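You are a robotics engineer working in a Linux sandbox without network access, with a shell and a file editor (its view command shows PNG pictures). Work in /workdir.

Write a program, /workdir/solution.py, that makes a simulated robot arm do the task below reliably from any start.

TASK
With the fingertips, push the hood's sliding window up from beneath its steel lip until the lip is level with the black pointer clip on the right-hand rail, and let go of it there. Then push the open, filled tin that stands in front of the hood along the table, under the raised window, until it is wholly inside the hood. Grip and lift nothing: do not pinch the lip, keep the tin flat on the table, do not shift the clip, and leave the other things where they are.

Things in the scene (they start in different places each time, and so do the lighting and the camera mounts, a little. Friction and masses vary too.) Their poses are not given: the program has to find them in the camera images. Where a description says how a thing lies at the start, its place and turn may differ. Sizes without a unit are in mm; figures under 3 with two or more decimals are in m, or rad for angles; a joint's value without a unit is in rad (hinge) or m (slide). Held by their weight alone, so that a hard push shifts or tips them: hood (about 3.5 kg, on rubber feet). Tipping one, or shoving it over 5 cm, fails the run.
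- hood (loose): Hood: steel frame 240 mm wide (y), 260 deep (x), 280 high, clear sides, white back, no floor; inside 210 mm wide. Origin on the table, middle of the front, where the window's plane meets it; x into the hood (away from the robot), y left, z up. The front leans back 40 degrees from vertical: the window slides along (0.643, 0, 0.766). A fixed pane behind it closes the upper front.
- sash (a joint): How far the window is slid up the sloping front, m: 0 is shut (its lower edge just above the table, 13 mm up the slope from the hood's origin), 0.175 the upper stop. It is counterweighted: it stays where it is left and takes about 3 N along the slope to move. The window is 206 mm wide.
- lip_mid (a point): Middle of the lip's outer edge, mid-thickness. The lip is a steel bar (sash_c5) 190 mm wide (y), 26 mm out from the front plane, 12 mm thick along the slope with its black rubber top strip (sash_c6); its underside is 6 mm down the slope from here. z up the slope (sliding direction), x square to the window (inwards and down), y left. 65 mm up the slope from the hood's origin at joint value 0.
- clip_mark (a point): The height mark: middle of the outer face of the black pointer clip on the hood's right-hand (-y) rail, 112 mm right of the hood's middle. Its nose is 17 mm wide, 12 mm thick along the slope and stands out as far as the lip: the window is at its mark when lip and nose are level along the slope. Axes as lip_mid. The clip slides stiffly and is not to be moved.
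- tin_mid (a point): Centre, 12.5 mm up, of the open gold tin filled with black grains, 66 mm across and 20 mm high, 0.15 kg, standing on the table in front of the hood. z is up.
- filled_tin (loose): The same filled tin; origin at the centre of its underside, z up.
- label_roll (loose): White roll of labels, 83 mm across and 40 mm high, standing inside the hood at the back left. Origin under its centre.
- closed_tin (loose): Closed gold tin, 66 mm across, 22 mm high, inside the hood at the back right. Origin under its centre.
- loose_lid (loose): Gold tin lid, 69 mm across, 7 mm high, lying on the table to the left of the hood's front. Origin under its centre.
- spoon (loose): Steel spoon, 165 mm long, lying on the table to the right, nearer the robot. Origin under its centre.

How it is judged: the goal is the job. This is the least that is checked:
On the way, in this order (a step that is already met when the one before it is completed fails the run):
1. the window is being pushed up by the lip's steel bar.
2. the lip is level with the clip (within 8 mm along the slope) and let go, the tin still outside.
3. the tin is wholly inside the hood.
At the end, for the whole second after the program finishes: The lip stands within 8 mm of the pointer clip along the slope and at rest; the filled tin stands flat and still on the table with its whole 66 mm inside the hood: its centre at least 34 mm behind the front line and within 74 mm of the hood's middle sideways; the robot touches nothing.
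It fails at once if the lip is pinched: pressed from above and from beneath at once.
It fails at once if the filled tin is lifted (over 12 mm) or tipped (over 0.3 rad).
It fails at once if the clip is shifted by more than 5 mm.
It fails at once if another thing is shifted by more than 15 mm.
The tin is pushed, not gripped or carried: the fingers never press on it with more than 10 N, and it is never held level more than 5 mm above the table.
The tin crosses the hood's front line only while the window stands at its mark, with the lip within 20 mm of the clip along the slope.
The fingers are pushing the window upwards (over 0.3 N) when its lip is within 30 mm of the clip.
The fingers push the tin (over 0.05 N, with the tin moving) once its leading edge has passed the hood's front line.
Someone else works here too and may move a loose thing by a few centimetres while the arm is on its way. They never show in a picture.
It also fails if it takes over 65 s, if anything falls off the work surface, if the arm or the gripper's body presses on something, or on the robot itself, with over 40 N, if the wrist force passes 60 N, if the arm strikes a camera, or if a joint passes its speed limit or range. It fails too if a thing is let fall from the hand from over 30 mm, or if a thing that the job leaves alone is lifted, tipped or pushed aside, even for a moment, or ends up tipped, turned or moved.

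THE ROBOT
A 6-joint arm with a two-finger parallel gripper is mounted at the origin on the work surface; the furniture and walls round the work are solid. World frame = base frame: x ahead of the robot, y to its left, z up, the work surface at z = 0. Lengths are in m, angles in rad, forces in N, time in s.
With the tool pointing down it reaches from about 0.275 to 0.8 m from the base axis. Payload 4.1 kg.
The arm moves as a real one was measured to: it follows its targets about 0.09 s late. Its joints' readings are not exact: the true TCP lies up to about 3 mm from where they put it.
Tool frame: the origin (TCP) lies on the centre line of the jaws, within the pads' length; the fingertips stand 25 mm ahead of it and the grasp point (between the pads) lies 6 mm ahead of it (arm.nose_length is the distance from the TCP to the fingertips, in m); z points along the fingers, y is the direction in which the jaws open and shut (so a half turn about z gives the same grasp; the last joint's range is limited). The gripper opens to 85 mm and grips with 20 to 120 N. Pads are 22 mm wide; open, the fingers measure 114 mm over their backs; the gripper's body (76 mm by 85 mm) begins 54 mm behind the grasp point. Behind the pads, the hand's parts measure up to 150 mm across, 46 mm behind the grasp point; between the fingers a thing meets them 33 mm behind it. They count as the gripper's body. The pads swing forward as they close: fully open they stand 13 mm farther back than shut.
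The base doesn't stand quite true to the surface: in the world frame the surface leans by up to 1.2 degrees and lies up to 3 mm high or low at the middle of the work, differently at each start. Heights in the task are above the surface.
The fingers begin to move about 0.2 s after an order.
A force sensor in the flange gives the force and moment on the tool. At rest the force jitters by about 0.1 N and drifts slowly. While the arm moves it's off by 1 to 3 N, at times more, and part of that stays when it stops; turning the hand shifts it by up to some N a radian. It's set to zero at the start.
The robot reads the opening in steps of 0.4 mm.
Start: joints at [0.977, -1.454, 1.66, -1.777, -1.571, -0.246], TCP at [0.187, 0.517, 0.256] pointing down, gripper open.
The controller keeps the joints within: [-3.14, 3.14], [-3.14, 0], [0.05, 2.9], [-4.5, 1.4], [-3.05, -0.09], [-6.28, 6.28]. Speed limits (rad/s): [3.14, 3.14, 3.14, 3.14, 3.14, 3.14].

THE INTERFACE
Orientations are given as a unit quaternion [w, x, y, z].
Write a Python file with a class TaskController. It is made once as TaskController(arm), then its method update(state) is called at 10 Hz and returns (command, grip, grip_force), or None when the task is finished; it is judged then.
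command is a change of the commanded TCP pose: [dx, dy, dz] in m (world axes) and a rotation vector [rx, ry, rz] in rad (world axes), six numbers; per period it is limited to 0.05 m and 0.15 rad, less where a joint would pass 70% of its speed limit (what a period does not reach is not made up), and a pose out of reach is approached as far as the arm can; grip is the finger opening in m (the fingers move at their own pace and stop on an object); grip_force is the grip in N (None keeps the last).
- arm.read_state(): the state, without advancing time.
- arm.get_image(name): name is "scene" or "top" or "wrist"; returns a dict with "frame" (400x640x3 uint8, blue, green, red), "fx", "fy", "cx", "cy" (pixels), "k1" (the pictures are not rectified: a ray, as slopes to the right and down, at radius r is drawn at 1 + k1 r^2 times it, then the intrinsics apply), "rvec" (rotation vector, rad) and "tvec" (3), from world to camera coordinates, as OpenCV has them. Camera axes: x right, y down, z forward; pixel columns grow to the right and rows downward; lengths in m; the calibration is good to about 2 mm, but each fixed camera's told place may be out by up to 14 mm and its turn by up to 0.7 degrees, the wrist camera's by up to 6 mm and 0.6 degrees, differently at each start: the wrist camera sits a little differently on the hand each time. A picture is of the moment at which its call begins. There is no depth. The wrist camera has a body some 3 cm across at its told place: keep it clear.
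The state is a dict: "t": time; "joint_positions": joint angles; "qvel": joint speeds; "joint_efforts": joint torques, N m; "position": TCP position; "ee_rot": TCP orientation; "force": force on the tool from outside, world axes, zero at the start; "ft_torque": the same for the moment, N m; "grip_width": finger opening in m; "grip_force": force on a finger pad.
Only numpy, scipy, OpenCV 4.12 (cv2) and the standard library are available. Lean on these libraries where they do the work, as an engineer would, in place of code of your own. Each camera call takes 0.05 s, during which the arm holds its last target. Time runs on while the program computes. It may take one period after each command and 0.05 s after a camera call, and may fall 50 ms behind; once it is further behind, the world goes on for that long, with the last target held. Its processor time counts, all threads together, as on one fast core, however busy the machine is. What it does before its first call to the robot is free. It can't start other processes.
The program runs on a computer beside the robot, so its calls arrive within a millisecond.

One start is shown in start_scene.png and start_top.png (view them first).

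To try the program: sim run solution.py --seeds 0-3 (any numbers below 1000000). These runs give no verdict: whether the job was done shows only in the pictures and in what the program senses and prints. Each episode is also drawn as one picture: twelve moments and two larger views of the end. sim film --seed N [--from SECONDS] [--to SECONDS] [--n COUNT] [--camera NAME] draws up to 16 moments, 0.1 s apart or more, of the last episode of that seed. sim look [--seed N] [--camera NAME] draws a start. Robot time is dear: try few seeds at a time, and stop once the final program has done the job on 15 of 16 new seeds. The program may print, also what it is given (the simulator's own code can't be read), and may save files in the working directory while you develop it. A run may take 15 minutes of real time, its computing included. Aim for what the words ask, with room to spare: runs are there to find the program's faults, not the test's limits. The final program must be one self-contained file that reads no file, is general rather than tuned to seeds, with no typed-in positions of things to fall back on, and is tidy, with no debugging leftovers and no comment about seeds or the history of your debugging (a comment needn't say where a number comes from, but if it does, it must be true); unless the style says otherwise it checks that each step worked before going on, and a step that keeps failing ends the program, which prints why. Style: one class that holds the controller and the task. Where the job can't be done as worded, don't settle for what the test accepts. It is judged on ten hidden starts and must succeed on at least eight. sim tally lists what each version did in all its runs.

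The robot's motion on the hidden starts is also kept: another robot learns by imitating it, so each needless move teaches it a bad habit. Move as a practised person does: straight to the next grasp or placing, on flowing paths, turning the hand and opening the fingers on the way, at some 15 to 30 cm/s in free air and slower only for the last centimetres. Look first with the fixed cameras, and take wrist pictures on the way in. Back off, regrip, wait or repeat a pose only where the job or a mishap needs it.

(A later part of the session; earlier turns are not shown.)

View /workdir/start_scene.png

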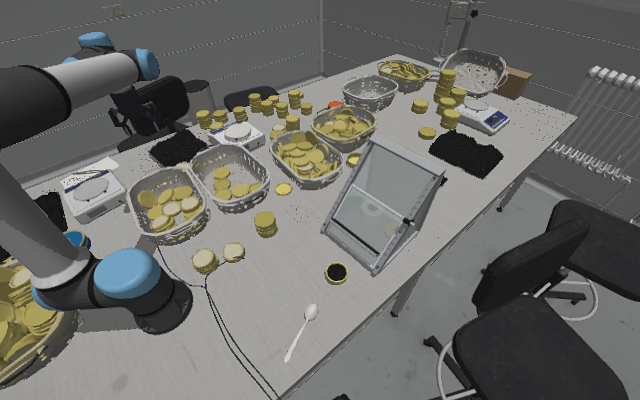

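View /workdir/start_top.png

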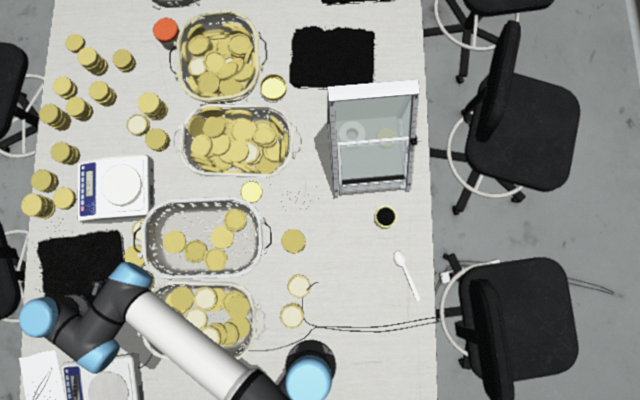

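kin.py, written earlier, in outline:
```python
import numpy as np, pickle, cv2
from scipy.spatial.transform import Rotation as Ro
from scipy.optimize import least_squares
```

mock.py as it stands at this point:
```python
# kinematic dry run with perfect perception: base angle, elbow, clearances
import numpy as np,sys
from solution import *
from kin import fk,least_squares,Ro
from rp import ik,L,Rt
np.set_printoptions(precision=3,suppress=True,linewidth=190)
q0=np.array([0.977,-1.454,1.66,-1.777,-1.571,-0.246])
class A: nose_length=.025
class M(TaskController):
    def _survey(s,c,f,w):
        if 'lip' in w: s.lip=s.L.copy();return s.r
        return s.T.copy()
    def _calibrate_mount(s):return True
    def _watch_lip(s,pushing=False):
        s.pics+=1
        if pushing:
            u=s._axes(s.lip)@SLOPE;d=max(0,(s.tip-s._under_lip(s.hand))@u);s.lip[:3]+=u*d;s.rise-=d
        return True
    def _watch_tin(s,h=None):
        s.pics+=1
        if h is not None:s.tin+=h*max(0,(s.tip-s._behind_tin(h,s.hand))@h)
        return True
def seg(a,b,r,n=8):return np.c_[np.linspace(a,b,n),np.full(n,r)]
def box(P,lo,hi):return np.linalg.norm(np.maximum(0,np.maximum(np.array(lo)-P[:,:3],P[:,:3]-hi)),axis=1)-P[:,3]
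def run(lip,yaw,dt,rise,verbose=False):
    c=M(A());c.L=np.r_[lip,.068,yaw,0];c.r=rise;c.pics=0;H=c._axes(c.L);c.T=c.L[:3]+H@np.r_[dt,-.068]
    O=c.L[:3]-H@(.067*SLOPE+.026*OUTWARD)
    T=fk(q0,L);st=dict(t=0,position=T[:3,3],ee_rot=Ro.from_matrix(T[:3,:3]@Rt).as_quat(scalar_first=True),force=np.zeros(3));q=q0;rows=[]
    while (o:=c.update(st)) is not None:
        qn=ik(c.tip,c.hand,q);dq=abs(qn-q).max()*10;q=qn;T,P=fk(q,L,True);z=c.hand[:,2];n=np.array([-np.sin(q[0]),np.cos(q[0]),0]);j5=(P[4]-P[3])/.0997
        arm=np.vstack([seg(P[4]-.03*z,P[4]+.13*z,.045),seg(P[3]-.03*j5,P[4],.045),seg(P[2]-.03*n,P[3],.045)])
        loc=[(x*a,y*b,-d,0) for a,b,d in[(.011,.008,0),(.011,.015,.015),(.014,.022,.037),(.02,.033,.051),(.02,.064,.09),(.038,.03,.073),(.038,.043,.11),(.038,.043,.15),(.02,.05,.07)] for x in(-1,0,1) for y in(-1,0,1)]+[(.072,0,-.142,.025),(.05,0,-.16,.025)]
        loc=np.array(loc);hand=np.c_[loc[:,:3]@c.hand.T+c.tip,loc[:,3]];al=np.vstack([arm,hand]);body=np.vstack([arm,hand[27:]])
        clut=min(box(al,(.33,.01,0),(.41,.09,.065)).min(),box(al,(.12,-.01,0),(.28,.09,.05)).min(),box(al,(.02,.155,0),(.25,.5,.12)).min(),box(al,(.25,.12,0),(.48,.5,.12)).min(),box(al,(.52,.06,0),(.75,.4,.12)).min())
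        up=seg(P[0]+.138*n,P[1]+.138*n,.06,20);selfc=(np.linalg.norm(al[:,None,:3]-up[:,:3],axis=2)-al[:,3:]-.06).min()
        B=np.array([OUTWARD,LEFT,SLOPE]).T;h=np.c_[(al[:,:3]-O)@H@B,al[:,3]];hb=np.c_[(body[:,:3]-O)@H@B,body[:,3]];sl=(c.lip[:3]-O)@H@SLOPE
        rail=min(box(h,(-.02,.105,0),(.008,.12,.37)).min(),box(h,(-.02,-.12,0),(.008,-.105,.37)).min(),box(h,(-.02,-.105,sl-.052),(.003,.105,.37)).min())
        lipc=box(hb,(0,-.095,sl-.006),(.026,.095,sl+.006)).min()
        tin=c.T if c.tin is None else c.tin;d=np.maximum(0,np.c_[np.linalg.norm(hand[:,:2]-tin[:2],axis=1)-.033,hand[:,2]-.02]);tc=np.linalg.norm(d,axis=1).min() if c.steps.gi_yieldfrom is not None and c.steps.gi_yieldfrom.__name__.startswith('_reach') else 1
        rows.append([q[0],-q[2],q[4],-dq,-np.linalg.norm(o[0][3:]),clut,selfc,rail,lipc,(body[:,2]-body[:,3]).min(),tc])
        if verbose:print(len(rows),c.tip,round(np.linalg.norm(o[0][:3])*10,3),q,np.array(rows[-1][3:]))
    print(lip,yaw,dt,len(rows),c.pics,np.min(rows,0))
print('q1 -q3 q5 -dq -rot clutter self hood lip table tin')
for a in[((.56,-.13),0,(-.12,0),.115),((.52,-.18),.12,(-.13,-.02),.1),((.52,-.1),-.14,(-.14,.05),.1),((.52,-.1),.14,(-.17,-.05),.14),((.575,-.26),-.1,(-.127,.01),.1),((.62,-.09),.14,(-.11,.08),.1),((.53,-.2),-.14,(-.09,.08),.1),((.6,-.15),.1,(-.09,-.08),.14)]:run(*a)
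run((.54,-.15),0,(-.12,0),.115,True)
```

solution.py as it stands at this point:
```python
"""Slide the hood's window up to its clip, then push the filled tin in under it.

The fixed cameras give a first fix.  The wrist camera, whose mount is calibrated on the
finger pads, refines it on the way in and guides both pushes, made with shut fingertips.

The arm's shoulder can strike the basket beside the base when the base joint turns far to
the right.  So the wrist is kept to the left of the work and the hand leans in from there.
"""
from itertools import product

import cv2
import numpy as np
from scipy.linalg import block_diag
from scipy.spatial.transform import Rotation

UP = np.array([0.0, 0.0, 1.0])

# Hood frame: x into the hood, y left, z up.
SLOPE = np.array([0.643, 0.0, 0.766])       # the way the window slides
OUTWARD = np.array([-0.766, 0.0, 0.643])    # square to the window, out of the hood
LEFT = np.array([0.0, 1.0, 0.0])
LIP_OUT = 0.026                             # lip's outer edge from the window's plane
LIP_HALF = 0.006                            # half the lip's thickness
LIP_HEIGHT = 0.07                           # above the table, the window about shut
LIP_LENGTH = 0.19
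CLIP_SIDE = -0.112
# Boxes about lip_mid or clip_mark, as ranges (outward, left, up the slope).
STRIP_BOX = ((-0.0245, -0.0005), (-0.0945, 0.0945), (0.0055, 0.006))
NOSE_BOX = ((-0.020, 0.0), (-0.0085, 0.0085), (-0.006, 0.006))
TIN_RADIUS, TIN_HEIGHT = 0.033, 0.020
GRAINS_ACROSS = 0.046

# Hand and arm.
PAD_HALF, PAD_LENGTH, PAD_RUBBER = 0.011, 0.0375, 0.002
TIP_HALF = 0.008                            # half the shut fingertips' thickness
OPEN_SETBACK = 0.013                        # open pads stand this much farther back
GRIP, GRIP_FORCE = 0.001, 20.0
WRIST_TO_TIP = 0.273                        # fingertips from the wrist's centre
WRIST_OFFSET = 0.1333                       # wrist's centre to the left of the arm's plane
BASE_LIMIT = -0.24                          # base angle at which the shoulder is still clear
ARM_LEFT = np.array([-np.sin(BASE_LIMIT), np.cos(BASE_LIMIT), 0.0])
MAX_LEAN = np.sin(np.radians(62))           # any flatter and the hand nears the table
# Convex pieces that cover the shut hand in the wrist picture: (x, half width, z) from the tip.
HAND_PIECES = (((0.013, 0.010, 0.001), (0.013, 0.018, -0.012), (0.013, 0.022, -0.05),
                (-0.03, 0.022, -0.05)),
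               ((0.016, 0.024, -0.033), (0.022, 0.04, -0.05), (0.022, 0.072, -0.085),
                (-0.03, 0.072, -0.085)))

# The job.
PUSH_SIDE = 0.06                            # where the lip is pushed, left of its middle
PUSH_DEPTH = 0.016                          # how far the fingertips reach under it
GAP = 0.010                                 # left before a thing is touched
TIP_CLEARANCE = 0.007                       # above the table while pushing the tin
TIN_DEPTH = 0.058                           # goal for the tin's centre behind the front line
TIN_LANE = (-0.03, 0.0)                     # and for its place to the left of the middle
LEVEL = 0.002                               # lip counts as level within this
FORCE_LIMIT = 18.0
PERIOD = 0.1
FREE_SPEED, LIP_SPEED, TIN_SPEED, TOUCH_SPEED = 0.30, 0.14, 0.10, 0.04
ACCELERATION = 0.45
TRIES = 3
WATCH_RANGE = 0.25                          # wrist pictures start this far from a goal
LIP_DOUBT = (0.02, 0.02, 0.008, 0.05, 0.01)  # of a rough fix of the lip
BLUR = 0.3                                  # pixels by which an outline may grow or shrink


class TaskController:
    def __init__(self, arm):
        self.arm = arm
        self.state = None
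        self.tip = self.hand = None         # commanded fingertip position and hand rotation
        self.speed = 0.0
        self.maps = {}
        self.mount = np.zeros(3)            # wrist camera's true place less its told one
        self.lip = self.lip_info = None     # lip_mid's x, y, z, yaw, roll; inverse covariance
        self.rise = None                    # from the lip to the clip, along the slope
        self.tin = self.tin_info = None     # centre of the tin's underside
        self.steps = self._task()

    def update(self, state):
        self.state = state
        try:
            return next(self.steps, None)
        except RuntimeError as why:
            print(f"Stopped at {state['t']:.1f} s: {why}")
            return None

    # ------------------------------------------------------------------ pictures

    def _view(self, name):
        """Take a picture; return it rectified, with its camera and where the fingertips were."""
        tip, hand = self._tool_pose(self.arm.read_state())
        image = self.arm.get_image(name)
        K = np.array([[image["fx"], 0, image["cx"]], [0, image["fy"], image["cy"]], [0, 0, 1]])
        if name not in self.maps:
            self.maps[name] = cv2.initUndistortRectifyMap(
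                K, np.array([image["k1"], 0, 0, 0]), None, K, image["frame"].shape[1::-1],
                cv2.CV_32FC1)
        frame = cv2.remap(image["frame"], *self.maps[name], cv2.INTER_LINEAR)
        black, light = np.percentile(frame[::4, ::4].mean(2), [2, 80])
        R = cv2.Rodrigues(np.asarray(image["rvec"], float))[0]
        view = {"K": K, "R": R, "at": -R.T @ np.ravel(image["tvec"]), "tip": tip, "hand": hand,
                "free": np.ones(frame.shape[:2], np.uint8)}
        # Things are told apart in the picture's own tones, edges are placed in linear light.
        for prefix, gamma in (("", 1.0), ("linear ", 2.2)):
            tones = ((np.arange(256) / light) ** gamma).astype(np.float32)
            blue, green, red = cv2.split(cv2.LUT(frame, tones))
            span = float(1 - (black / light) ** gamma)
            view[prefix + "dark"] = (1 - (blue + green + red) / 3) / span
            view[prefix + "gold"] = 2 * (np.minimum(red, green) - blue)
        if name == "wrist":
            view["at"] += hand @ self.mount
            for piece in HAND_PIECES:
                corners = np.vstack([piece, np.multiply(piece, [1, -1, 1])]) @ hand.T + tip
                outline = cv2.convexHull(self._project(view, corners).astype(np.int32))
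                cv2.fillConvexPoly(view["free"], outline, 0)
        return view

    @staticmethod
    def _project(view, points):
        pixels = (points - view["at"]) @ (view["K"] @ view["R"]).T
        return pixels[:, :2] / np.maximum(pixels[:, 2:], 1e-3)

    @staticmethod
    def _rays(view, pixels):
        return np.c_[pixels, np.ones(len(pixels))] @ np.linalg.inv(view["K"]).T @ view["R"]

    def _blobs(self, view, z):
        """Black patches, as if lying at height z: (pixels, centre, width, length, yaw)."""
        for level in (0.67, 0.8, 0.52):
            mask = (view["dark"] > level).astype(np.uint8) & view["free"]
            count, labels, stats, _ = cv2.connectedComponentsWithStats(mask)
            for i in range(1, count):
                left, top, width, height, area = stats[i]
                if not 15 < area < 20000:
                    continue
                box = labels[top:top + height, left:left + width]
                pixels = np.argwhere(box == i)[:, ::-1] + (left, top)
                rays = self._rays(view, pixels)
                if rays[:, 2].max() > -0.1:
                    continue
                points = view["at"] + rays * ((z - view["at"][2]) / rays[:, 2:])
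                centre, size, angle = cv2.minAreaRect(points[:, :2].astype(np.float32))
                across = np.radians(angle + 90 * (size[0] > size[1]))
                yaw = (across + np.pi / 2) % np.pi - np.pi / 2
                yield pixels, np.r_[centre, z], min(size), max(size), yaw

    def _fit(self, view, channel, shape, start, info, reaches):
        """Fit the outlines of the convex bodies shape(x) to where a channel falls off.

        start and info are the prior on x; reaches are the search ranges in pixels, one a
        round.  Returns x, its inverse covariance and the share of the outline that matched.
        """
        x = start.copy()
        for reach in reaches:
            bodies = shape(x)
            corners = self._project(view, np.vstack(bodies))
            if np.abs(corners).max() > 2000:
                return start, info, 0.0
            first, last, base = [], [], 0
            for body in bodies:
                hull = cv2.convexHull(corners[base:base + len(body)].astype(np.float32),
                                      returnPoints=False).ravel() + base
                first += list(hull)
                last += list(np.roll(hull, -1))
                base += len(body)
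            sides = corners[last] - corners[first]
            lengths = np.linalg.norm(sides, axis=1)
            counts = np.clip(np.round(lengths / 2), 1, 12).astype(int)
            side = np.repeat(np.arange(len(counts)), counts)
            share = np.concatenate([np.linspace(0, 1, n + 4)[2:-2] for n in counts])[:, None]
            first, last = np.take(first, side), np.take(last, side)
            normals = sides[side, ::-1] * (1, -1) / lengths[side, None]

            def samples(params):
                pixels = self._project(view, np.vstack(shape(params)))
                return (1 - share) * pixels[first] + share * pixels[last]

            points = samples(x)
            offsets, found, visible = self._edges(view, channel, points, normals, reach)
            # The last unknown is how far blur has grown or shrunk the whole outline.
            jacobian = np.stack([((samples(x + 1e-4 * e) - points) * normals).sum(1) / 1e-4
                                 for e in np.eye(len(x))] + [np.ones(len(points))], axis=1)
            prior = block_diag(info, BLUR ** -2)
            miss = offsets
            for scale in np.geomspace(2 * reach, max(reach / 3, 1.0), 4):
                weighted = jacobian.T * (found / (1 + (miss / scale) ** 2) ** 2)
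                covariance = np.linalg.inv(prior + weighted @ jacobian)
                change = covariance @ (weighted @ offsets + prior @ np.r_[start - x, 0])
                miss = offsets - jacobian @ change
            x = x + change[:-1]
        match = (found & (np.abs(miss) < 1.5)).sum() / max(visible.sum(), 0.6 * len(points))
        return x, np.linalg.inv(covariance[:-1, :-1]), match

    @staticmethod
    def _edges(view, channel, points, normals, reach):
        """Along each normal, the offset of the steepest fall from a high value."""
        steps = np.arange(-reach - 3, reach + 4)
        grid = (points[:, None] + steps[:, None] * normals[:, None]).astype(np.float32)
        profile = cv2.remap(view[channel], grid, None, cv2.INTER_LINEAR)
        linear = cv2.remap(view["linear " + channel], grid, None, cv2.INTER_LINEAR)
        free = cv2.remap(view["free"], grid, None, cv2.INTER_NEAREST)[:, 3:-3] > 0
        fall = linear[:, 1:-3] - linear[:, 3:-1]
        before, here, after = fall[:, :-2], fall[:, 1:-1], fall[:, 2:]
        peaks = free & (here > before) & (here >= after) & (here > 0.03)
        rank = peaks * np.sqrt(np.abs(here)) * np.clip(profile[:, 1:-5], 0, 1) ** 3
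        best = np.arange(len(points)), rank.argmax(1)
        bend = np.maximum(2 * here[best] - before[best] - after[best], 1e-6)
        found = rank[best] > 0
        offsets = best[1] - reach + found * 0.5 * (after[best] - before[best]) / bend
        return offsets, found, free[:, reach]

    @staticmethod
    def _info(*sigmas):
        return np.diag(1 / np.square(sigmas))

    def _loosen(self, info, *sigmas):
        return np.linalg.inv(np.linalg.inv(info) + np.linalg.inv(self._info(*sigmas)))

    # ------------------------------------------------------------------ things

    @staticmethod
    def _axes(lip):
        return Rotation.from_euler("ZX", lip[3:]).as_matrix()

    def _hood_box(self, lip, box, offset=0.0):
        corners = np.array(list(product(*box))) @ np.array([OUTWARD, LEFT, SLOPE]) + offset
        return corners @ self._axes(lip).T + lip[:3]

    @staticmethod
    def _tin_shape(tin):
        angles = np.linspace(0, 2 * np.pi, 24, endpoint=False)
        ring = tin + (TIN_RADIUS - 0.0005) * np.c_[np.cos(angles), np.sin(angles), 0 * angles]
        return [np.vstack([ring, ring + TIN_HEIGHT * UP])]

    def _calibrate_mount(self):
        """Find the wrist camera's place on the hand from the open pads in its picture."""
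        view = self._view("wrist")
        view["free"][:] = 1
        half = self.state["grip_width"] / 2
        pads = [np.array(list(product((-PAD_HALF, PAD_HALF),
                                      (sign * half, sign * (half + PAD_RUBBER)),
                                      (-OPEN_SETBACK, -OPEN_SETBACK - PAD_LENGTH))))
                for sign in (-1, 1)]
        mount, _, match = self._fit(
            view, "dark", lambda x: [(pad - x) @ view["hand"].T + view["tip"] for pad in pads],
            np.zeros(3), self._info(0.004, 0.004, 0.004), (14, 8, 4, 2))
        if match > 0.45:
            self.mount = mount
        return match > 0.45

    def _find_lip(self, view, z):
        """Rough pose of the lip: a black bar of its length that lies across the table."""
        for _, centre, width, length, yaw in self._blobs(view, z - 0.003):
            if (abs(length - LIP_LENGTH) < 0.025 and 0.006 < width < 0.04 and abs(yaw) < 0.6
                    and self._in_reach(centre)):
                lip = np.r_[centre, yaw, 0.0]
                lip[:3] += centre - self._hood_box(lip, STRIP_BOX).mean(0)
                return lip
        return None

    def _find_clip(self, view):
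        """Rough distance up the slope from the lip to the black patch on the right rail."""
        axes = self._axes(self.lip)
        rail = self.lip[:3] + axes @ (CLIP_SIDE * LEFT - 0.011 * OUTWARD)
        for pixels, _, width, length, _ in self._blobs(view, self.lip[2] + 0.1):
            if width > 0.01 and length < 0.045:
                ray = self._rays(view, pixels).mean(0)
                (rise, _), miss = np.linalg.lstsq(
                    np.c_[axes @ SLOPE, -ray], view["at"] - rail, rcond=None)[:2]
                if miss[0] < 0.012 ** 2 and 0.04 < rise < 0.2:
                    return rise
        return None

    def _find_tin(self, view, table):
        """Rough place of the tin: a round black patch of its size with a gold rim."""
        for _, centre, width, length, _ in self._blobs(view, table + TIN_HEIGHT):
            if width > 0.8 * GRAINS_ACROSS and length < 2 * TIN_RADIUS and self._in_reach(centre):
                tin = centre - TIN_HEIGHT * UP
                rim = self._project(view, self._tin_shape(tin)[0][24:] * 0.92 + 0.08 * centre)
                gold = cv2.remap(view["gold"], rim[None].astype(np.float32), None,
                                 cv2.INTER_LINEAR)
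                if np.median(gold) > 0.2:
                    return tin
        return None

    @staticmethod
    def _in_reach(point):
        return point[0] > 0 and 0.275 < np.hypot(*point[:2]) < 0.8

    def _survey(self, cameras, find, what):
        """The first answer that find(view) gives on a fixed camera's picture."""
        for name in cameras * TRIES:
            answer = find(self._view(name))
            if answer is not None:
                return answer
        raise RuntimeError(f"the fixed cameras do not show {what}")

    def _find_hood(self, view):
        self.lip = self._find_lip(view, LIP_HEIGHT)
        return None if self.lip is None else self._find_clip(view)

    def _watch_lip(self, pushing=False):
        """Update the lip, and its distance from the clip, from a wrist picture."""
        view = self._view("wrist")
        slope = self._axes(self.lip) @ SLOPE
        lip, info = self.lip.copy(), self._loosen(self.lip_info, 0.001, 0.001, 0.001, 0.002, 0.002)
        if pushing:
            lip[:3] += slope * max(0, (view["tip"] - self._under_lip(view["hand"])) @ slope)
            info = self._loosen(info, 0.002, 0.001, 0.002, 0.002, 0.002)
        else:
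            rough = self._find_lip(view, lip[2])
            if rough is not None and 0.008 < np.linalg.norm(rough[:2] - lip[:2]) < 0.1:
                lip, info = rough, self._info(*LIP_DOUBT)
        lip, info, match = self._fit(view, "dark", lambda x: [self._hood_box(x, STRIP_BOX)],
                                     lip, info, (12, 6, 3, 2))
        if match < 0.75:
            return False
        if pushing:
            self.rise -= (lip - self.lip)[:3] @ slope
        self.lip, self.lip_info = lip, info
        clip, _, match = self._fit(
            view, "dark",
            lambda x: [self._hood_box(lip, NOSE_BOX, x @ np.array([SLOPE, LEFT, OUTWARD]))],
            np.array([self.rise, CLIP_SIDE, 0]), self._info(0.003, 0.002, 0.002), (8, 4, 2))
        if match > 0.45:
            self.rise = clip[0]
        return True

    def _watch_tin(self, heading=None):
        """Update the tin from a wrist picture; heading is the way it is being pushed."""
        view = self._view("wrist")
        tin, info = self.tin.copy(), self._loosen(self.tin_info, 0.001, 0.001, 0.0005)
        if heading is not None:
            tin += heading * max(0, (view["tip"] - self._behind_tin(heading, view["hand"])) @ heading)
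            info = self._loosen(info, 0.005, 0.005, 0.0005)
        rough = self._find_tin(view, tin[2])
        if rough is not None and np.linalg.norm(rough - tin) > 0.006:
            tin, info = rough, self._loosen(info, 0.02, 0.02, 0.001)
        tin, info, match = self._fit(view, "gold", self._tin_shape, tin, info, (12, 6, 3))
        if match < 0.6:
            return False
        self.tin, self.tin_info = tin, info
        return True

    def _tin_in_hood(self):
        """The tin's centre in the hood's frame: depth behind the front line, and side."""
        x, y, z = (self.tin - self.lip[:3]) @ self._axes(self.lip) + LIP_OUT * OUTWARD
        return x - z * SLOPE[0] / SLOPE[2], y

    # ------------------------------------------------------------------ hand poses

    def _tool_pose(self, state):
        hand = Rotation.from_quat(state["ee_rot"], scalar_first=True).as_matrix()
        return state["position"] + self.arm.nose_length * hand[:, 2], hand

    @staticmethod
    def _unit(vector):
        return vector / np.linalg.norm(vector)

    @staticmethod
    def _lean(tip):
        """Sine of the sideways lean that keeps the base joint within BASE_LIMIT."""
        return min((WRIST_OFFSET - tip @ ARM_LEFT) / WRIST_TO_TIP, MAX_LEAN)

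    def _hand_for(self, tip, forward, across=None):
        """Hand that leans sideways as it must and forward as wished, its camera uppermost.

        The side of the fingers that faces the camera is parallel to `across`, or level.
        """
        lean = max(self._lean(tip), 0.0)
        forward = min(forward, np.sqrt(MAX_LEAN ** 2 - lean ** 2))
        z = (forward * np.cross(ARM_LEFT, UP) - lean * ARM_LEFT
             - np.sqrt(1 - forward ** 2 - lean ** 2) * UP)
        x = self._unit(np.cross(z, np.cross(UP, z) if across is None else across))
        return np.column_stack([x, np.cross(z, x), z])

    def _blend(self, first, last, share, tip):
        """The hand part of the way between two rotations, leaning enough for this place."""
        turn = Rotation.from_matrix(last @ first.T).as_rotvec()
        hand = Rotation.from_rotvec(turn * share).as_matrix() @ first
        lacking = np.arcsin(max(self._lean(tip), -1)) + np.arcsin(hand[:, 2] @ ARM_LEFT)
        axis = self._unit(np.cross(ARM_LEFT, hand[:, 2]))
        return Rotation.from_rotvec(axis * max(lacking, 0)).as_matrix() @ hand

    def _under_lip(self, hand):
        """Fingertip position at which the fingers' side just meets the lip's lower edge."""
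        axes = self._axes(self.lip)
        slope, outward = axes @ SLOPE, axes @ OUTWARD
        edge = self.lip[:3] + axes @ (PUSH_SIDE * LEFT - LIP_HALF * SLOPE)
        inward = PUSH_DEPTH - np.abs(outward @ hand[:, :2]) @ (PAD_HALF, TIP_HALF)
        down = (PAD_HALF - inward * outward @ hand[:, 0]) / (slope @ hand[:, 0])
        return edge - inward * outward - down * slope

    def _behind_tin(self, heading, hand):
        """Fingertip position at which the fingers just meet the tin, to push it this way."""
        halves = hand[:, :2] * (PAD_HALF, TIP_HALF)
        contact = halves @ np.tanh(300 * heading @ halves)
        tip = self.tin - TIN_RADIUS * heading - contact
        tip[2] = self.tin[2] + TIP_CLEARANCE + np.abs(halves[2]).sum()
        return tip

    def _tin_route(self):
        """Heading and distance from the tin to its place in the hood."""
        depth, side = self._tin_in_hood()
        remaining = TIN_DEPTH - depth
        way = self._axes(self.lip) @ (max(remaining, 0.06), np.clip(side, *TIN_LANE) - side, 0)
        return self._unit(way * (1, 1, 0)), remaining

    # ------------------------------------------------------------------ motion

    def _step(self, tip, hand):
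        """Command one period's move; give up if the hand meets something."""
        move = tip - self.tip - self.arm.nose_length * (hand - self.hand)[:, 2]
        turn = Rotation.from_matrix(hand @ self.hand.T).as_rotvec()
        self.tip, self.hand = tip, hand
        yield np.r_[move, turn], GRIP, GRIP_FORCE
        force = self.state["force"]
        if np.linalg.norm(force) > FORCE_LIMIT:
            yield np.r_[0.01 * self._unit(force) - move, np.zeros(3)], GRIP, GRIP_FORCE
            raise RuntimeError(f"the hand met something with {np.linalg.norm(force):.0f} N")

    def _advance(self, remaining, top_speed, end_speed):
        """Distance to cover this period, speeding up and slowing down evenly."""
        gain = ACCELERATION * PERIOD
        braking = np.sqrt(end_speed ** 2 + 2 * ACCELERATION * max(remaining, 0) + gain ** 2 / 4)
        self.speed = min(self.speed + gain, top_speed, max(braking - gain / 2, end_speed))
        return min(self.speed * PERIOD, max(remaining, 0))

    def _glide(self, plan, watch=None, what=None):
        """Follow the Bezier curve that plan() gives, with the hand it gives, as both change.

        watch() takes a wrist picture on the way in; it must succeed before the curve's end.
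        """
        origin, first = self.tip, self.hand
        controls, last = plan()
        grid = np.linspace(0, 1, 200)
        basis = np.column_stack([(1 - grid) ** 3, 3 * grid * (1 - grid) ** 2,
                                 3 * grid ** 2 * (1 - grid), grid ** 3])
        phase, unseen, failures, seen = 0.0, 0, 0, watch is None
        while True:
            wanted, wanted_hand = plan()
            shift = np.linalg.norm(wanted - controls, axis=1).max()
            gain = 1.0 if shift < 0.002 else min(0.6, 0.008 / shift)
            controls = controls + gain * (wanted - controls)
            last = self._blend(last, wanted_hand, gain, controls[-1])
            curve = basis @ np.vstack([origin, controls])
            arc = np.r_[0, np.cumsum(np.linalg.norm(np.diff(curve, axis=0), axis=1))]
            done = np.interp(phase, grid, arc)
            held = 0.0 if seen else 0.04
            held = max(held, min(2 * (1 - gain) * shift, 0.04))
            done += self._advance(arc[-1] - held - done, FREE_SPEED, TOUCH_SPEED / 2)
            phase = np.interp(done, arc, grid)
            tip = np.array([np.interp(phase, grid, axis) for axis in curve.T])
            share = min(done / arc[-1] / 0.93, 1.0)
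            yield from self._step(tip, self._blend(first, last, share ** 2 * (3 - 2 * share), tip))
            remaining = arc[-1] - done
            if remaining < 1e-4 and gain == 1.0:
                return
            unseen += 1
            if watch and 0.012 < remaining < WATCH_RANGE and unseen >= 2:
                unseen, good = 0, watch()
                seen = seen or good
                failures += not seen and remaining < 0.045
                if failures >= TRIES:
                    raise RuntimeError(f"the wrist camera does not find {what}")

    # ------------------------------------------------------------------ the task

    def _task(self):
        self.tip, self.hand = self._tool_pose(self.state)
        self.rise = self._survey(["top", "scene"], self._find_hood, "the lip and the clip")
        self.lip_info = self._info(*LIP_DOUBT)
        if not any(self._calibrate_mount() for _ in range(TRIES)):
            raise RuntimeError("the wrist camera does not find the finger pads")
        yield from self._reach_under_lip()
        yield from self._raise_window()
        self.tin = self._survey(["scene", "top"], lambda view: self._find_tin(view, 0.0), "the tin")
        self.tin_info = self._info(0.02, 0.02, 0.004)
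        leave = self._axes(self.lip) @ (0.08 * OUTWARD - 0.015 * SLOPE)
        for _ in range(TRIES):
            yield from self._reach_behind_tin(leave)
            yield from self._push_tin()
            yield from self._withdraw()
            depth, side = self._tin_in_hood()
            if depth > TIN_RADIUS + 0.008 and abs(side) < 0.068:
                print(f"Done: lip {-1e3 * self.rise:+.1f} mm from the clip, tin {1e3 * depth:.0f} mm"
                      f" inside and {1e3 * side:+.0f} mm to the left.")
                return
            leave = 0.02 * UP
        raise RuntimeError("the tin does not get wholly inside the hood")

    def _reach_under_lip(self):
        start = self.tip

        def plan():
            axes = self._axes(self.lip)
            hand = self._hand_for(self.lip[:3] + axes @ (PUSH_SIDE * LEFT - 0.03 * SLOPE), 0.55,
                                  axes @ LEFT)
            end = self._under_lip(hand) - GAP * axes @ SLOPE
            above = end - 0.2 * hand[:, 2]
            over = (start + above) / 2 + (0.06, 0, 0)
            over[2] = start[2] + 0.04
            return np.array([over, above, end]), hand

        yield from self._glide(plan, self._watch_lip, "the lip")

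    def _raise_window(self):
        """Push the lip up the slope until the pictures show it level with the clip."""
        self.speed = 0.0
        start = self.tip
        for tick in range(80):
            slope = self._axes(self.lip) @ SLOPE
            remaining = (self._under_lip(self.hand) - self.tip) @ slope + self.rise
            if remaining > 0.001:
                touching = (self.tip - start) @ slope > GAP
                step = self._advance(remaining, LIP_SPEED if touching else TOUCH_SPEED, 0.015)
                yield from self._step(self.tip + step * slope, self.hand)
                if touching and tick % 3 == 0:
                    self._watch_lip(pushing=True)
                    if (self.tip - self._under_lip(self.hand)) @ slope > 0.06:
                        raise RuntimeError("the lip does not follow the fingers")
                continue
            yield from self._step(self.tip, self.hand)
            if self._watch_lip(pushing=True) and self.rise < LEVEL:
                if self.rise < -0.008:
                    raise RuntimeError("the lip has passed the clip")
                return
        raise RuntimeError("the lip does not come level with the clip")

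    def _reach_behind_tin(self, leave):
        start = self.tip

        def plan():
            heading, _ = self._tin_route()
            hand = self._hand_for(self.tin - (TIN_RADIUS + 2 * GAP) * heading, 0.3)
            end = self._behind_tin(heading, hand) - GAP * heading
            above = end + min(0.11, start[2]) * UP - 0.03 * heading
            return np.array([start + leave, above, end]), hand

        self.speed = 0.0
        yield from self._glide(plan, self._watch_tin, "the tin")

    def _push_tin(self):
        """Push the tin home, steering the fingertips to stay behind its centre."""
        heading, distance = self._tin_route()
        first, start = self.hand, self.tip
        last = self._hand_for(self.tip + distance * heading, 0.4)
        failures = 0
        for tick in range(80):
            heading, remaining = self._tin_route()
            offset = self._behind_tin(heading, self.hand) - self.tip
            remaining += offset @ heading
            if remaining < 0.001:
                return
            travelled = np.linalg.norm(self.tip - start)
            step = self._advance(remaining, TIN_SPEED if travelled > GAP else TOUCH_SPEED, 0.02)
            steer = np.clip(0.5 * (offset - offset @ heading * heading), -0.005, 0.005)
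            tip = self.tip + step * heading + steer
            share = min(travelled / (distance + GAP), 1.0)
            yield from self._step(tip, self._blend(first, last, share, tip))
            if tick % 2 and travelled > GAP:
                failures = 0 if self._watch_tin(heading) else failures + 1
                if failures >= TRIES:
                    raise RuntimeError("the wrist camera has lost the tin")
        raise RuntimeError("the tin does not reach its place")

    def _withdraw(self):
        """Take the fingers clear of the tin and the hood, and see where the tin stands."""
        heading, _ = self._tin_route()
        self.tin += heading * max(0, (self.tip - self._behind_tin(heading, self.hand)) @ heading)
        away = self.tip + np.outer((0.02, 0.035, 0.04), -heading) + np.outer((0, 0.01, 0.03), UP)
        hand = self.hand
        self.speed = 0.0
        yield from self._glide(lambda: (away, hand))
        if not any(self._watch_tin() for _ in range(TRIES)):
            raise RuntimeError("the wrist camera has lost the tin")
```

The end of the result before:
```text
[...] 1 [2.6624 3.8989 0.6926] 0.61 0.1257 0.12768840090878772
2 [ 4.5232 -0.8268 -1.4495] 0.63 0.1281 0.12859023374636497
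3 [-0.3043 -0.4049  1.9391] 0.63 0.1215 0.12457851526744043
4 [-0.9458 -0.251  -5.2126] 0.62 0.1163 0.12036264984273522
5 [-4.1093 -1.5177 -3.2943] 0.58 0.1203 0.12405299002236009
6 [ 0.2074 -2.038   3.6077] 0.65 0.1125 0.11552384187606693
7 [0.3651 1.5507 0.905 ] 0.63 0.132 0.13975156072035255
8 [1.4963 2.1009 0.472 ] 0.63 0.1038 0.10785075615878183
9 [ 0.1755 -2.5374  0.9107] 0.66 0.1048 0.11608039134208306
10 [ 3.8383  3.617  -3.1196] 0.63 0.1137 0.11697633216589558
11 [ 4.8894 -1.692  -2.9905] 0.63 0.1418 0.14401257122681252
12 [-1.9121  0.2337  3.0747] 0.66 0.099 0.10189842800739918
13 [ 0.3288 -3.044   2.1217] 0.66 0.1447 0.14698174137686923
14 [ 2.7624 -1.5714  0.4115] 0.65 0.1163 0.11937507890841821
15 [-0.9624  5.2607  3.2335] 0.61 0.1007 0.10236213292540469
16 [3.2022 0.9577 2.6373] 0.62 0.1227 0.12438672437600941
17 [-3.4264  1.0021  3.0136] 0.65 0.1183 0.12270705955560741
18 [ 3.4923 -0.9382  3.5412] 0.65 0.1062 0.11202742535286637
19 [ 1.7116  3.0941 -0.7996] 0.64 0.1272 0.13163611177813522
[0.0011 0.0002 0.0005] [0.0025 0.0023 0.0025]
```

```bash
cd /workdir; cat > cl.py <<'E'
import numpy as np
from solution import *
def box(P,lo,hi):return np.linalg.norm(np.maximum(0,np.maximum(np.array(lo)-P[:,:3],P[:,:3]-hi)),axis=1)-P[:,3]
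loc=np.array([(x*a,y*b,-d,0) for a,b,d in[(.011,.008,0),(.011,.015,.015),(.014,.022,.037),(.02,.033,.051),(.02,.048,.07),(.02,.064,.09),(.02,.05,.11),(.038,.03,.073),(.038,.035,.09),(.038,.043,.11),(.038,.043,.13),(.038,.043,.15)] for x in(-1,0,1) for y in(-1,0,1)]+[(.072,0,-.142,.025),(.05,0,-.16,.025),(0,0,-.17,.045),(0,0,-.2,.045),(0,0,-.23,.045)])
B=np.array([OUTWARD,LEFT,SLOPE]).T
for yaw in(-.14,.14):
 for lam in(35,45,52,57,62):
  l=np.radians(lam);A=.273*np.cos(l);psi=min(np.radians(28),np.arccos(.128/np.hypot(A,.1))-np.arctan2(.1,A));s=''
  z=np.cos(l)*(np.sin(psi)*np.cross(ARM_LEFT,UP)-np.cos(psi)*UP)-np.sin(l)*ARM_LEFT;z=Rotation.from_euler('Z',-yaw).apply(z)
  x=np.cross(z,np.cross(UP,z));x/=np.linalg.norm(x);R0=np.c_[x,np.cross(z,x),z]
  for roll in(0,20):
   R=R0@Rotation.from_euler('Z',roll,degrees=True).as_matrix()
   for side in(0,-.03):
    P=np.c_[loc[:,:3]@R.T+(.05-.042,side,.016),loc[:,3]];h=np.c_[P[:,:3]@B,P[:,3]];d=np.minimum(box(h,(-.02,.105,0),(.008,.12,.37)),box(P,(0,.105,0),(.3,.12,.012)))
    s+=f' | {d.min()*1e3:4.0f} pt{d.argmin()//9} tbl {P[27:,2].min()*1e3:3.0f}'
  print(yaw,lam,round(np.degrees(psi)),round(np.degrees(np.arctan2(z[1],z[0]))),R[:,1].round(1),s)
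E
python3 cl.py; python3 -c "
import pickle,cv2,numpy as np
cv2.imwrite('d/s.png',np.hstack([cv2.resize(pickle.load(open(f'd/p{k}.pkl','rb'))['top']['frame'][60:340,230:490],None,fx=2.4,fy=2.4) for k in (9,8,15)]))"
```

View /workdir/d/s.png

```text
-0.14 35 28 -62 [-0.9 -0.2 -0.2]  |   15 pt5 tbl  39 |   40 pt5 tbl  39 |   26 pt5 tbl  32 |   46 pt9 tbl  32
-0.14 45 27 -72 [-1.  -0.1 -0.3]  |    7 pt5 tbl  33 |   25 pt9 tbl  33 |   13 pt8 tbl  25 |   29 pt10 tbl  25
-0.14 52 18 -82 [-1.   0.1 -0.3]  |    0 pt9 tbl  28 |    7 pt10 tbl  28 |    0 pt9 tbl  21 |   13 pt10 tbl  21
-0.14 57 10 -89 [-0.9  0.2 -0.3]  |    0 pt9 tbl  23 |    0 pt11 tbl  23 |    0 pt9 tbl  16 |    0 pt11 tbl  16
-0.14 62 0 -96 [-0.9  0.3 -0.3]  |    0 pt9 tbl  17 |   -9 pt12 tbl  17 |    0 pt9 tbl  10 |   -9 pt12 tbl  10
0.14 35 28 -78 [-1.   0.  -0.2]  |   14 pt8 tbl  39 |   29 pt10 tbl  39 |   13 pt9 tbl  32 |   32 pt10 tbl  32
0.14 45 27 -88 [-0.9  0.2 -0.3]  |    0 pt9 tbl  33 |    9 pt10 tbl  33 |    1 pt10 tbl  25 |   10 pt11 tbl  25
0.14 52 18 -98 [-0.9  0.3 -0.3]  |    1 pt9 tbl  28 |    0 pt11 tbl  28 |    0 pt9 tbl  21 |    0 pt12 tbl  21
0.14 57 10 -105 [-0.9  0.4 -0.3]  |  -13 pt12 tbl  23 |  -19 pt12 tbl  23 |  -13 pt12 tbl  16 |  -19 pt12 tbl  16
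0.14 62 0 -112 [-0.8  0.5 -0.3]  |  -25 pt12 tbl  17 |  -40 pt12 tbl  17 |  -25 pt12 tbl  10 |  -40 pt12 tbl  10
```

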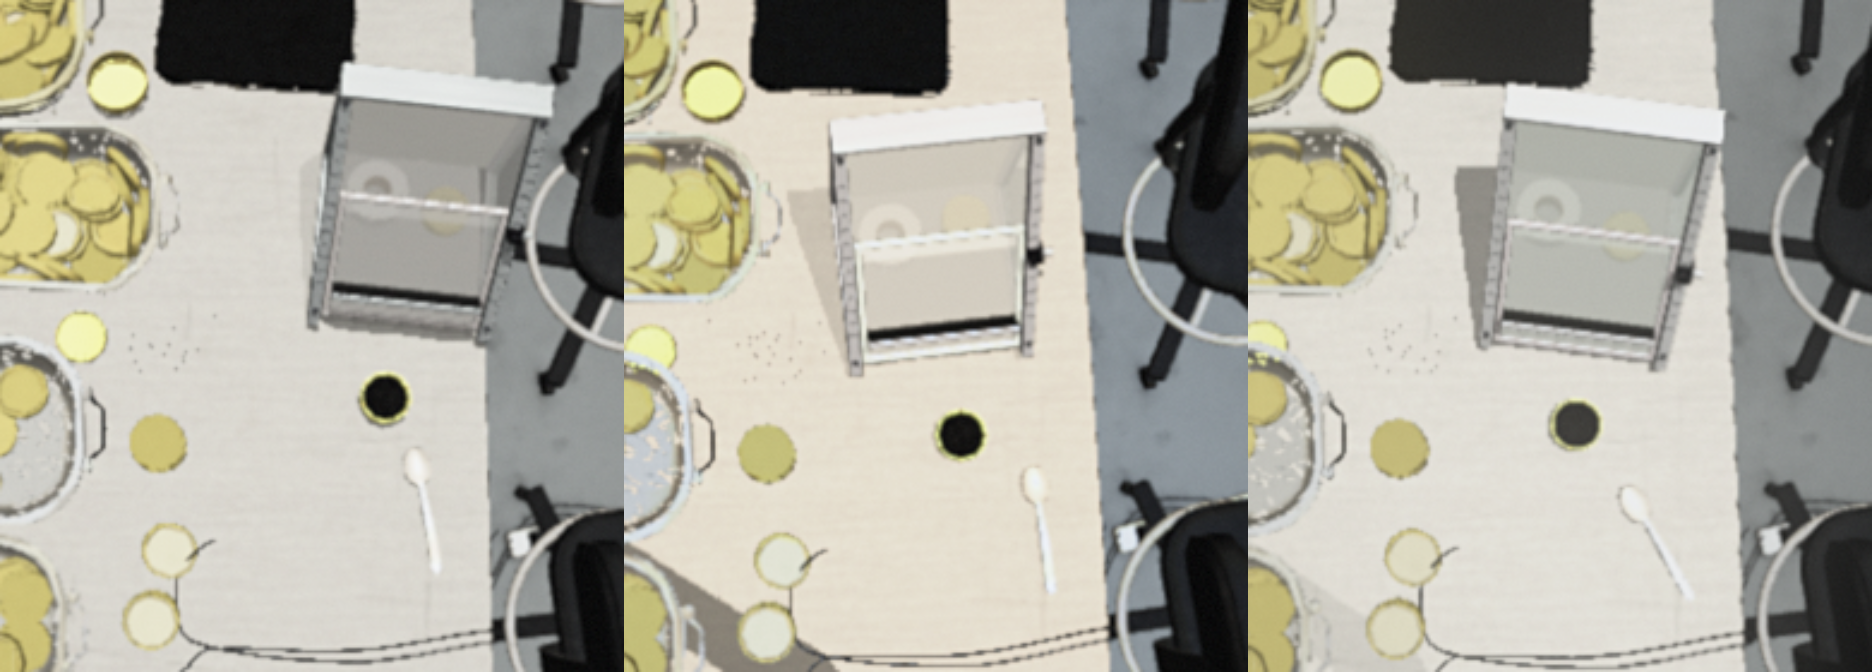

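```bash
cd /workdir; sed -i 's/^BASE_LIMIT = -0.24 /BASE_LIMIT = -0.25 /' solution.py; cat > cl.py <<'E'
import numpy as np,itertools
from solution import *
def box(P,lo,hi):return np.linalg.norm(np.maximum(0,np.maximum(np.array(lo)-P[:,:3],P[:,:3]-hi)),axis=1)-P[:,3]
def model(w):
    a=w/.085;t=-.0135*a*a*.6-.0135*a*.4;h=w/2
    J=np.array([.0255+h,-.051+t]);K=np.array([.0553+.0068*min(1,1.6*a),-.088-.024*a])
    P=[(x*.011,s*(h+.008),t,0) for x in(-1,1) for s in(-1,1)]
    for u in np.linspace(0,1,4):
        y,z=J*(1-u)+K*u;P+=[(x*.008,s*y,z,.007) for x in(-1,1) for s in(-1,1)]
    P+=[(x*.03,s*.02,-.075,0) for x in(-1,1) for s in(-1,1)]+[(0,0,-z,.043) for z in(.105,.125,.145,.17,.2,.23)]+[(.072,0,-.142,.025),(.05,0,-.16,.025)]
    return np.array(P),t
B=np.array([OUTWARD,LEFT,SLOPE]).T
def clear(lip,yaw,side,roll,w,depth=.048,H=.125):
    loc,t=model(w);Hm=Rotation.from_euler('Z',yaw).as_matrix();O=np.r_[lip,0]-Hm@(.025,0,0);tipH=np.array([depth-.042,side,.016]);cen=tipH.copy()
    for it in range(4):
        c=(.1333-(O+Hm@cen)@ARM_LEFT)/.273
        if c>.89:return -1,0,0
        l=np.arcsin(c);A=.273*np.cos(l);psi=min(np.radians(35),np.arccos(min(1,H/np.hypot(A,.1)))-np.arctan2(.1,A))
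        z=Hm.T@(np.cos(l)*(np.sin(psi)*np.cross(ARM_LEFT,UP)-np.cos(psi)*UP)-np.sin(l)*ARM_LEFT)
        x=np.cross(z,np.cross(UP,z));x/=np.linalg.norm(x);R=np.c_[x,np.cross(z,x),z]@Rotation.from_euler('Z',roll,degrees=True).as_matrix()
        cen=tipH-R@(0,-w/2,t)
    P=np.c_[loc[:,:3]@R.T+cen,loc[:,3]];h=np.c_[P[:,:3]@B,P[:,3]];d=np.minimum(box(h,(-.012,.105,0),(.007,.12,.37)),box(P,(0,.105,0),(.3,.12,.012)))
    return (d.min() if (P[4:,2]-P[4:,3]).min()>.01 and P[:4,2].min()>0 else -1),np.degrees(l),np.degrees(psi)
if __name__=='__main__':
 for lip in[(.52,-.13),(.52,-.16),(.52,-.185),(.58,-.185),(.52,-.21),(.575,-.25)]:
  for yaw in(-.13,.13):
    s=f'{lip} {yaw:5}'
    for side in(-.04,-.02,0,.02): r=clear(lip,yaw,side,0,0);s+=f' {r[0]*1e3:5.0f}({r[1]:.0f})'
    for w in(0,.04,.085):
        b=max((clear(lip,yaw,sd,ro,w),sd,ro) for sd in(-.04,-.02,0,.02,.04) for ro in((-30,-15,0,15,30,45,60) if w==0 else (-10,0)))
        s+=f' | {b[0][0]*1e3:5.0f} l{b[0][1]:.0f} side{b[1]} roll{b[2]}'
    print(s)
E
python3 cl.py
```

```text
(0.52, -0.13) -0.13    52(39)    38(34)    32(29)    32(24) |    59 l39 side-0.04 roll60 |    56 l43 side-0.04 roll0 |    63 l47 side-0.04 roll0
(0.52, -0.13)  0.13    40(40)    35(35)    19(30)    16(26) |    40 l40 side-0.04 roll60 |    46 l44 side-0.04 roll-10 |    51 l48 side-0.04 roll-10
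(0.52, -0.16) -0.13    39(48)    32(42)    21(36)    23(31) |    41 l31 side0.02 roll60 |    47 l51 side-0.04 roll-10 |    51 l55 side-0.04 roll-10
(0.52, -0.16)  0.13    17(48)    22(43)    16(38)     5(33) |    26 l28 side0.04 roll60 |    29 l46 side-0.02 roll-10 |    35 l51 side-0.02 roll-10
(0.52, -0.185) -0.13    15(56)    25(49)    13(43)    14(38) |    34 l32 side0.04 roll60 |    32 l52 side-0.02 roll0 |    34 l56 side-0.02 roll0
(0.52, -0.185)  0.13   -11(57)     5(50)     8(44)    -3(39) |    19 l34 side0.04 roll60 |    16 l48 side0 roll0 |    18 l51 side0 roll0
(0.58, -0.185) -0.13    32(51)    32(44)    18(39)    20(34) |    38 l29 side0.04 roll60 |    38 l54 side-0.04 roll-10 |    42 l58 side-0.04 roll-10
(0.58, -0.185)  0.13     9(51)    16(45)    17(40)     1(35) |    24 l31 side0.04 roll60 |    23 l49 side-0.02 roll-10 |    28 l54 side-0.02 roll-10
(0.52, -0.21) -0.13 -1000(0)     2(58)    12(50)     2(44) |    26 l39 side0.04 roll60 |    12 l53 side0 roll0 |    15 l57 side0 roll0
(0.52, -0.21)  0.13 -1000(0)   -23(59)    -7(52)    -1(46) |     9 l41 side0.04 roll60 |     0 l55 side0 roll-10 |     5 l59 side0 roll-10
(0.575, -0.25) -0.13 -1000(0) -1000(0)   -11(60)    -5(52) |    16 l46 side0.04 roll60 |     0 l49 side0.04 roll0 |     4 l58 side0.02 roll0
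(0.575, -0.25)  0.13 -1000(0) -1000(0)   -35(62)   -19(54) |    -5 l48 side0.04 roll60 |    -7 l52 side0.04 roll-10 |    -4 l60 side0.02 roll0
```

```bash
cd /workdir; python3 - <<'E'
s=open('solution.py').read()
def rep(a,b):
    global s
    assert s.count(a)==1,(s.count(a),a); s=s.replace(a,b)
def between(a,b,new):
    global s
    i=s.index(a);j=s.index(b,i);s=s[:i]+new+s[j:]
between("MAX_LEAN =","# Convex pieces",'''WRIST_LINK = 0.1                            # from the wrist's centre to the forearm's end
WRIST_HEIGHT = 0.142                        # forearm's end clears the clutter at this height
TABLE_LEAN = np.radians(62)                 # any flatter and the hand nears the table
RAIL_LEAN = np.radians(45)                  # any flatter in the hood and it nears the left rail
TIN_ROLL = np.radians(15)                   # lifts the leading finger's knuckle over the tin
''')
rep("TIN_DEPTH = 0.058","TIN_DEPTH = 0.050")
rep("TIN_LANE = (-0.03, 0.0)                     # and for its place to the left of the middle\n","")
rep("ACCELERATION = 0.45\n","ACCELERATION = 0.45\nTURN_SPEED = 1.0\n")
rep("        self.rise = None ","        self.hood = None                    # self.lip as it was before the window moved\n        self.rise = None ")
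rep("        self.lip = self._find_lip(view, LIP_HEIGHT)","        self.hood = self.lip = self._find_lip(view, LIP_HEIGHT)")
rep("        self.lip, self.lip_info = lip, info\n","        else:\n            self.hood = lip\n        self.lip, self.lip_info = lip, info\n")
between("    def _tin_in_hood","    # ------------------------------------------------------------------ hand poses",'''    def _in_hood(self, point):
        """A point on the table: its depth behind the hood's front line, and to the left."""
        x, y, z = (point - self.hood[:3]) @ self._axes(self.hood) + LIP_OUT * OUTWARD
        return x - z * SLOPE[0] / SLOPE[2], y

''')
between("    @staticmethod\n    def _lean","    def _blend",'''    def _lean(self, tip):
        """The sideways lean that keeps the base joint within BASE_LIMIT, as far as it fits."""
        needed = np.arcsin(np.clip((WRIST_OFFSET - tip @ ARM_LEFT) / WRIST_TO_TIP, -1, 1))
        depth, _ = self._in_hood(tip * (1, 1, 0))
        return min(needed, np.interp(depth, (-0.08, 0.0), (TABLE_LEAN, RAIL_LEAN)))

    def _hand_for(self, tip, across=None):
        """Hand that leans sideways as it must and points as far forward as the arm allows.

        The fingers' side that faces the camera is parallel to `across`, if that is given.
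        """
        lean = max(self._lean(tip), 0.0)
        length = WRIST_TO_TIP * np.cos(lean)
        above_clutter = (np.arccos(min((WRIST_HEIGHT - tip[2]) / np.hypot(length, WRIST_LINK), 1))
                         - np.arctan2(WRIST_LINK, length))
        clear_of_base = np.interp(tip[0], (0.33, 0.45), (0.15, 0.63))
        pitch = min(above_clutter, clear_of_base)
        z = (np.cos(lean) * (np.sin(pitch) * np.cross(ARM_LEFT, UP) - np.cos(pitch) * UP)
             - np.sin(lean) * ARM_LEFT)
        if across is None:
            across = Rotation.from_rotvec(TIN_ROLL * z).apply(np.cross(UP, z))
        x = self._unit(np.cross(z, across))
        return np.column_stack([x, np.cross(z, x), z])

''')
rep("np.arcsin(max(self._lean(tip), -1)) + ","self._lean(tip) + ")
between("    def _tin_route","    # ------------------------------------------------------------------ motion",'''    def _tin_route(self):
        """Heading and distance from the tin to its place in the hood.

        Right of the middle the hand has more room, so far as it need not lean more for it.
        """
        axes = self._axes(self.hood)
        depth, side = self._in_hood(self.tin)
        middle = self.hood[:3] + axes @ (-0.02, 0, 0)
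        spare = middle @ ARM_LEFT + WRIST_TO_TIP * np.sin(RAIL_LEAN - 0.04) - WRIST_OFFSET
        lane = np.clip(-spare, -0.035, 0.01)
        lane = np.clip(side, lane, max(lane, -0.015))
        remaining = TIN_DEPTH - depth
        way = axes @ (max(remaining, 0.06), lane - side, 0)
        return self._unit(way * (1, 1, 0)), remaining

''')
rep("            done += self._advance(arc[-1] - held - done, FREE_SPEED, TOUCH_SPEED / 2)\n","""            turn = max(Rotation.from_matrix(last @ first.T).magnitude(), 1e-3)
            top_speed = min(FREE_SPEED, TURN_SPEED * arc[-1] / (1.3 * turn))
            done += self._advance(arc[-1] - held - done, top_speed, TOUCH_SPEED / 2)
""")
rep("""            share = min(done / arc[-1] / 0.93, 1.0)
            yield from self._step(tip, self._blend(first, last, share ** 2 * (3 - 2 * share), tip))
""","""            share = np.clip((done / arc[-1] - 0.02) / 0.95, 0, 1)
            share -= 0.2 * np.sin(2 * np.pi * share) / (2 * np.pi)
            yield from self._step(tip, self._blend(first, last, share, tip))
""")
rep("depth, side = self._tin_in_hood()","depth, side = self._in_hood(self.tin)")
rep("TIN_RADIUS + 0.008","TIN_RADIUS + 0.007")
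rep("""self._hand_for(self.lip[:3] + axes @ (PUSH_SIDE * LEFT - 0.03 * SLOPE), 0.55,
                                  axes @ LEFT)""","""self._hand_for(self.lip[:3] + axes @ (PUSH_SIDE * LEFT - 0.03 * SLOPE
                                                         - PUSH_DEPTH * OUTWARD), axes @ LEFT)""")
rep("""            hand = self._hand_for(self.tin - (TIN_RADIUS + 2 * GAP) * heading, 0.3)
            end = self._behind_tin(heading, hand) - GAP * heading
""","""            end = self.tin
            for _ in range(3):
                hand = self._hand_for(end)
                end = self._behind_tin(heading, hand) - GAP * heading
""")
rep("""        heading, distance = self._tin_route()
        first, start = self.hand, self.tip
        last = self._hand_for(self.tip + distance * heading, 0.4)
        failures = 0
""","""        start, failures = self.tip, 0
""")
rep("""            share = min(travelled / (distance + GAP), 1.0)
            yield from self._step(tip, self._blend(first, last, share, tip))
""","""            yield from self._step(tip, self._blend(self.hand, self._hand_for(tip), 0.7, tip))
""")
open('solution.py','w').write(s)
m=open('mock.py').read()
m=m.replace("s.lip=s.L.copy();","s.lip=s.L.copy();s.hood=s.L.copy();")
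i=m.index("        loc=[(x*a");j=m.index("        clut=")
m=m[:i]+"        loc=model(0)[0];hand=np.c_[loc[:,:3]@c.hand.T+c.tip,loc[:,3]];al=np.vstack([arm,hand]);body=np.vstack([arm,hand[4:]])\n"+m[j:]
m=m.replace("from kin","from cl import model\nfrom kin").replace("box(al,(.25,.12,0),(.48,.5,.12)).min()","box(al,(.26,.14,0),(.48,.5,.12)).min(),box(al,(.33,.115,0),(.42,.5,.12)).min()").replace("box(al,(.52,.06,0),(.75,.4,.12)).min()","box(al,(.56,.06,0),(.75,.4,.12)).min()")
m=m.replace("(-.02,.105,0),(.008","(-.012,.105,0),(.007").replace("hand[:,2]-.02]);tc=np.linalg.norm(d,axis=1).min()","hand[:,2]-.02]);tc=(np.linalg.norm(d,axis=1)-hand[:,3]).min()").replace("np.min(rows,0))","np.min(rows,0),np.argmin(rows,0)[5:])").replace("run((.54,-.15),0,(-.12,0),.115,True)","").replace("class M(TaskController):","import solution;solution.print=lambda *a:None\nclass M(TaskController):")
open('mock.py','w').write(m)
E
python3 mock.py
```

```text
q1 -q3 q5 -dq -rot clutter self hood lip table tin
(0.56, -0.13) 0 (-0.12, 0) 90 26 [-0.25  -2.58  -2.193 -1.122 -0.097  0.015  0.08   0.007  0.018  0.033  0.011] [80 62 35 33 74 65]
(0.52, -0.18) 0.12 (-0.13, -0.02) 96 28 [-0.328 -2.507 -2.652 -1.272 -0.097  0.015  0.106  0.007  0.013  0.022  0.009] [91 64 42 42 69 69]
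(0.52, -0.1) -0.14 (-0.14, 0.05) 90 26 [-0.25  -2.646 -1.96  -1.278 -0.097 -0.007  0.052  0.007  0.022  0.037  0.009] [60 61 29 31 83 61]
(0.52, -0.1) 0.14 (-0.17, -0.05) 104 30 [-0.25  -2.625 -2.62  -1.377 -0.097  0.013  0.064  0.007  0.017  0.024  0.009] [73 67 29 31 73 73]
(0.575, -0.26) -0.1 (-0.127, 0.01) 96 26 [-0.337 -2.337 -2.652 -1.235 -0.097  0.007  0.155  0.007  0.013  0.022  0.009] [92 66 43 39 70 70]
(0.62, -0.09) 0.14 (-0.11, 0.08) 86 24 [-0.25  -2.657 -1.831 -1.043 -0.09  -0.009  0.059  0.007  0.02   0.039  0.01 ] [62 56 30 32 79 59]
(0.53, -0.2) -0.14 (-0.09, 0.08) 85 23 [-0.25  -2.615 -2.227 -1.103 -0.097  0.007  0.069  0.007  0.015  0.032  0.009] [61 59 31 43 78 61]
(0.6, -0.15) 0.1 (-0.09, -0.08) 97 26 [-0.307 -2.332 -2.652 -1.201 -0.102  0.012  0.154  0.007  0.016  0.022  0.009] [80 23 43 45 77 74]
```

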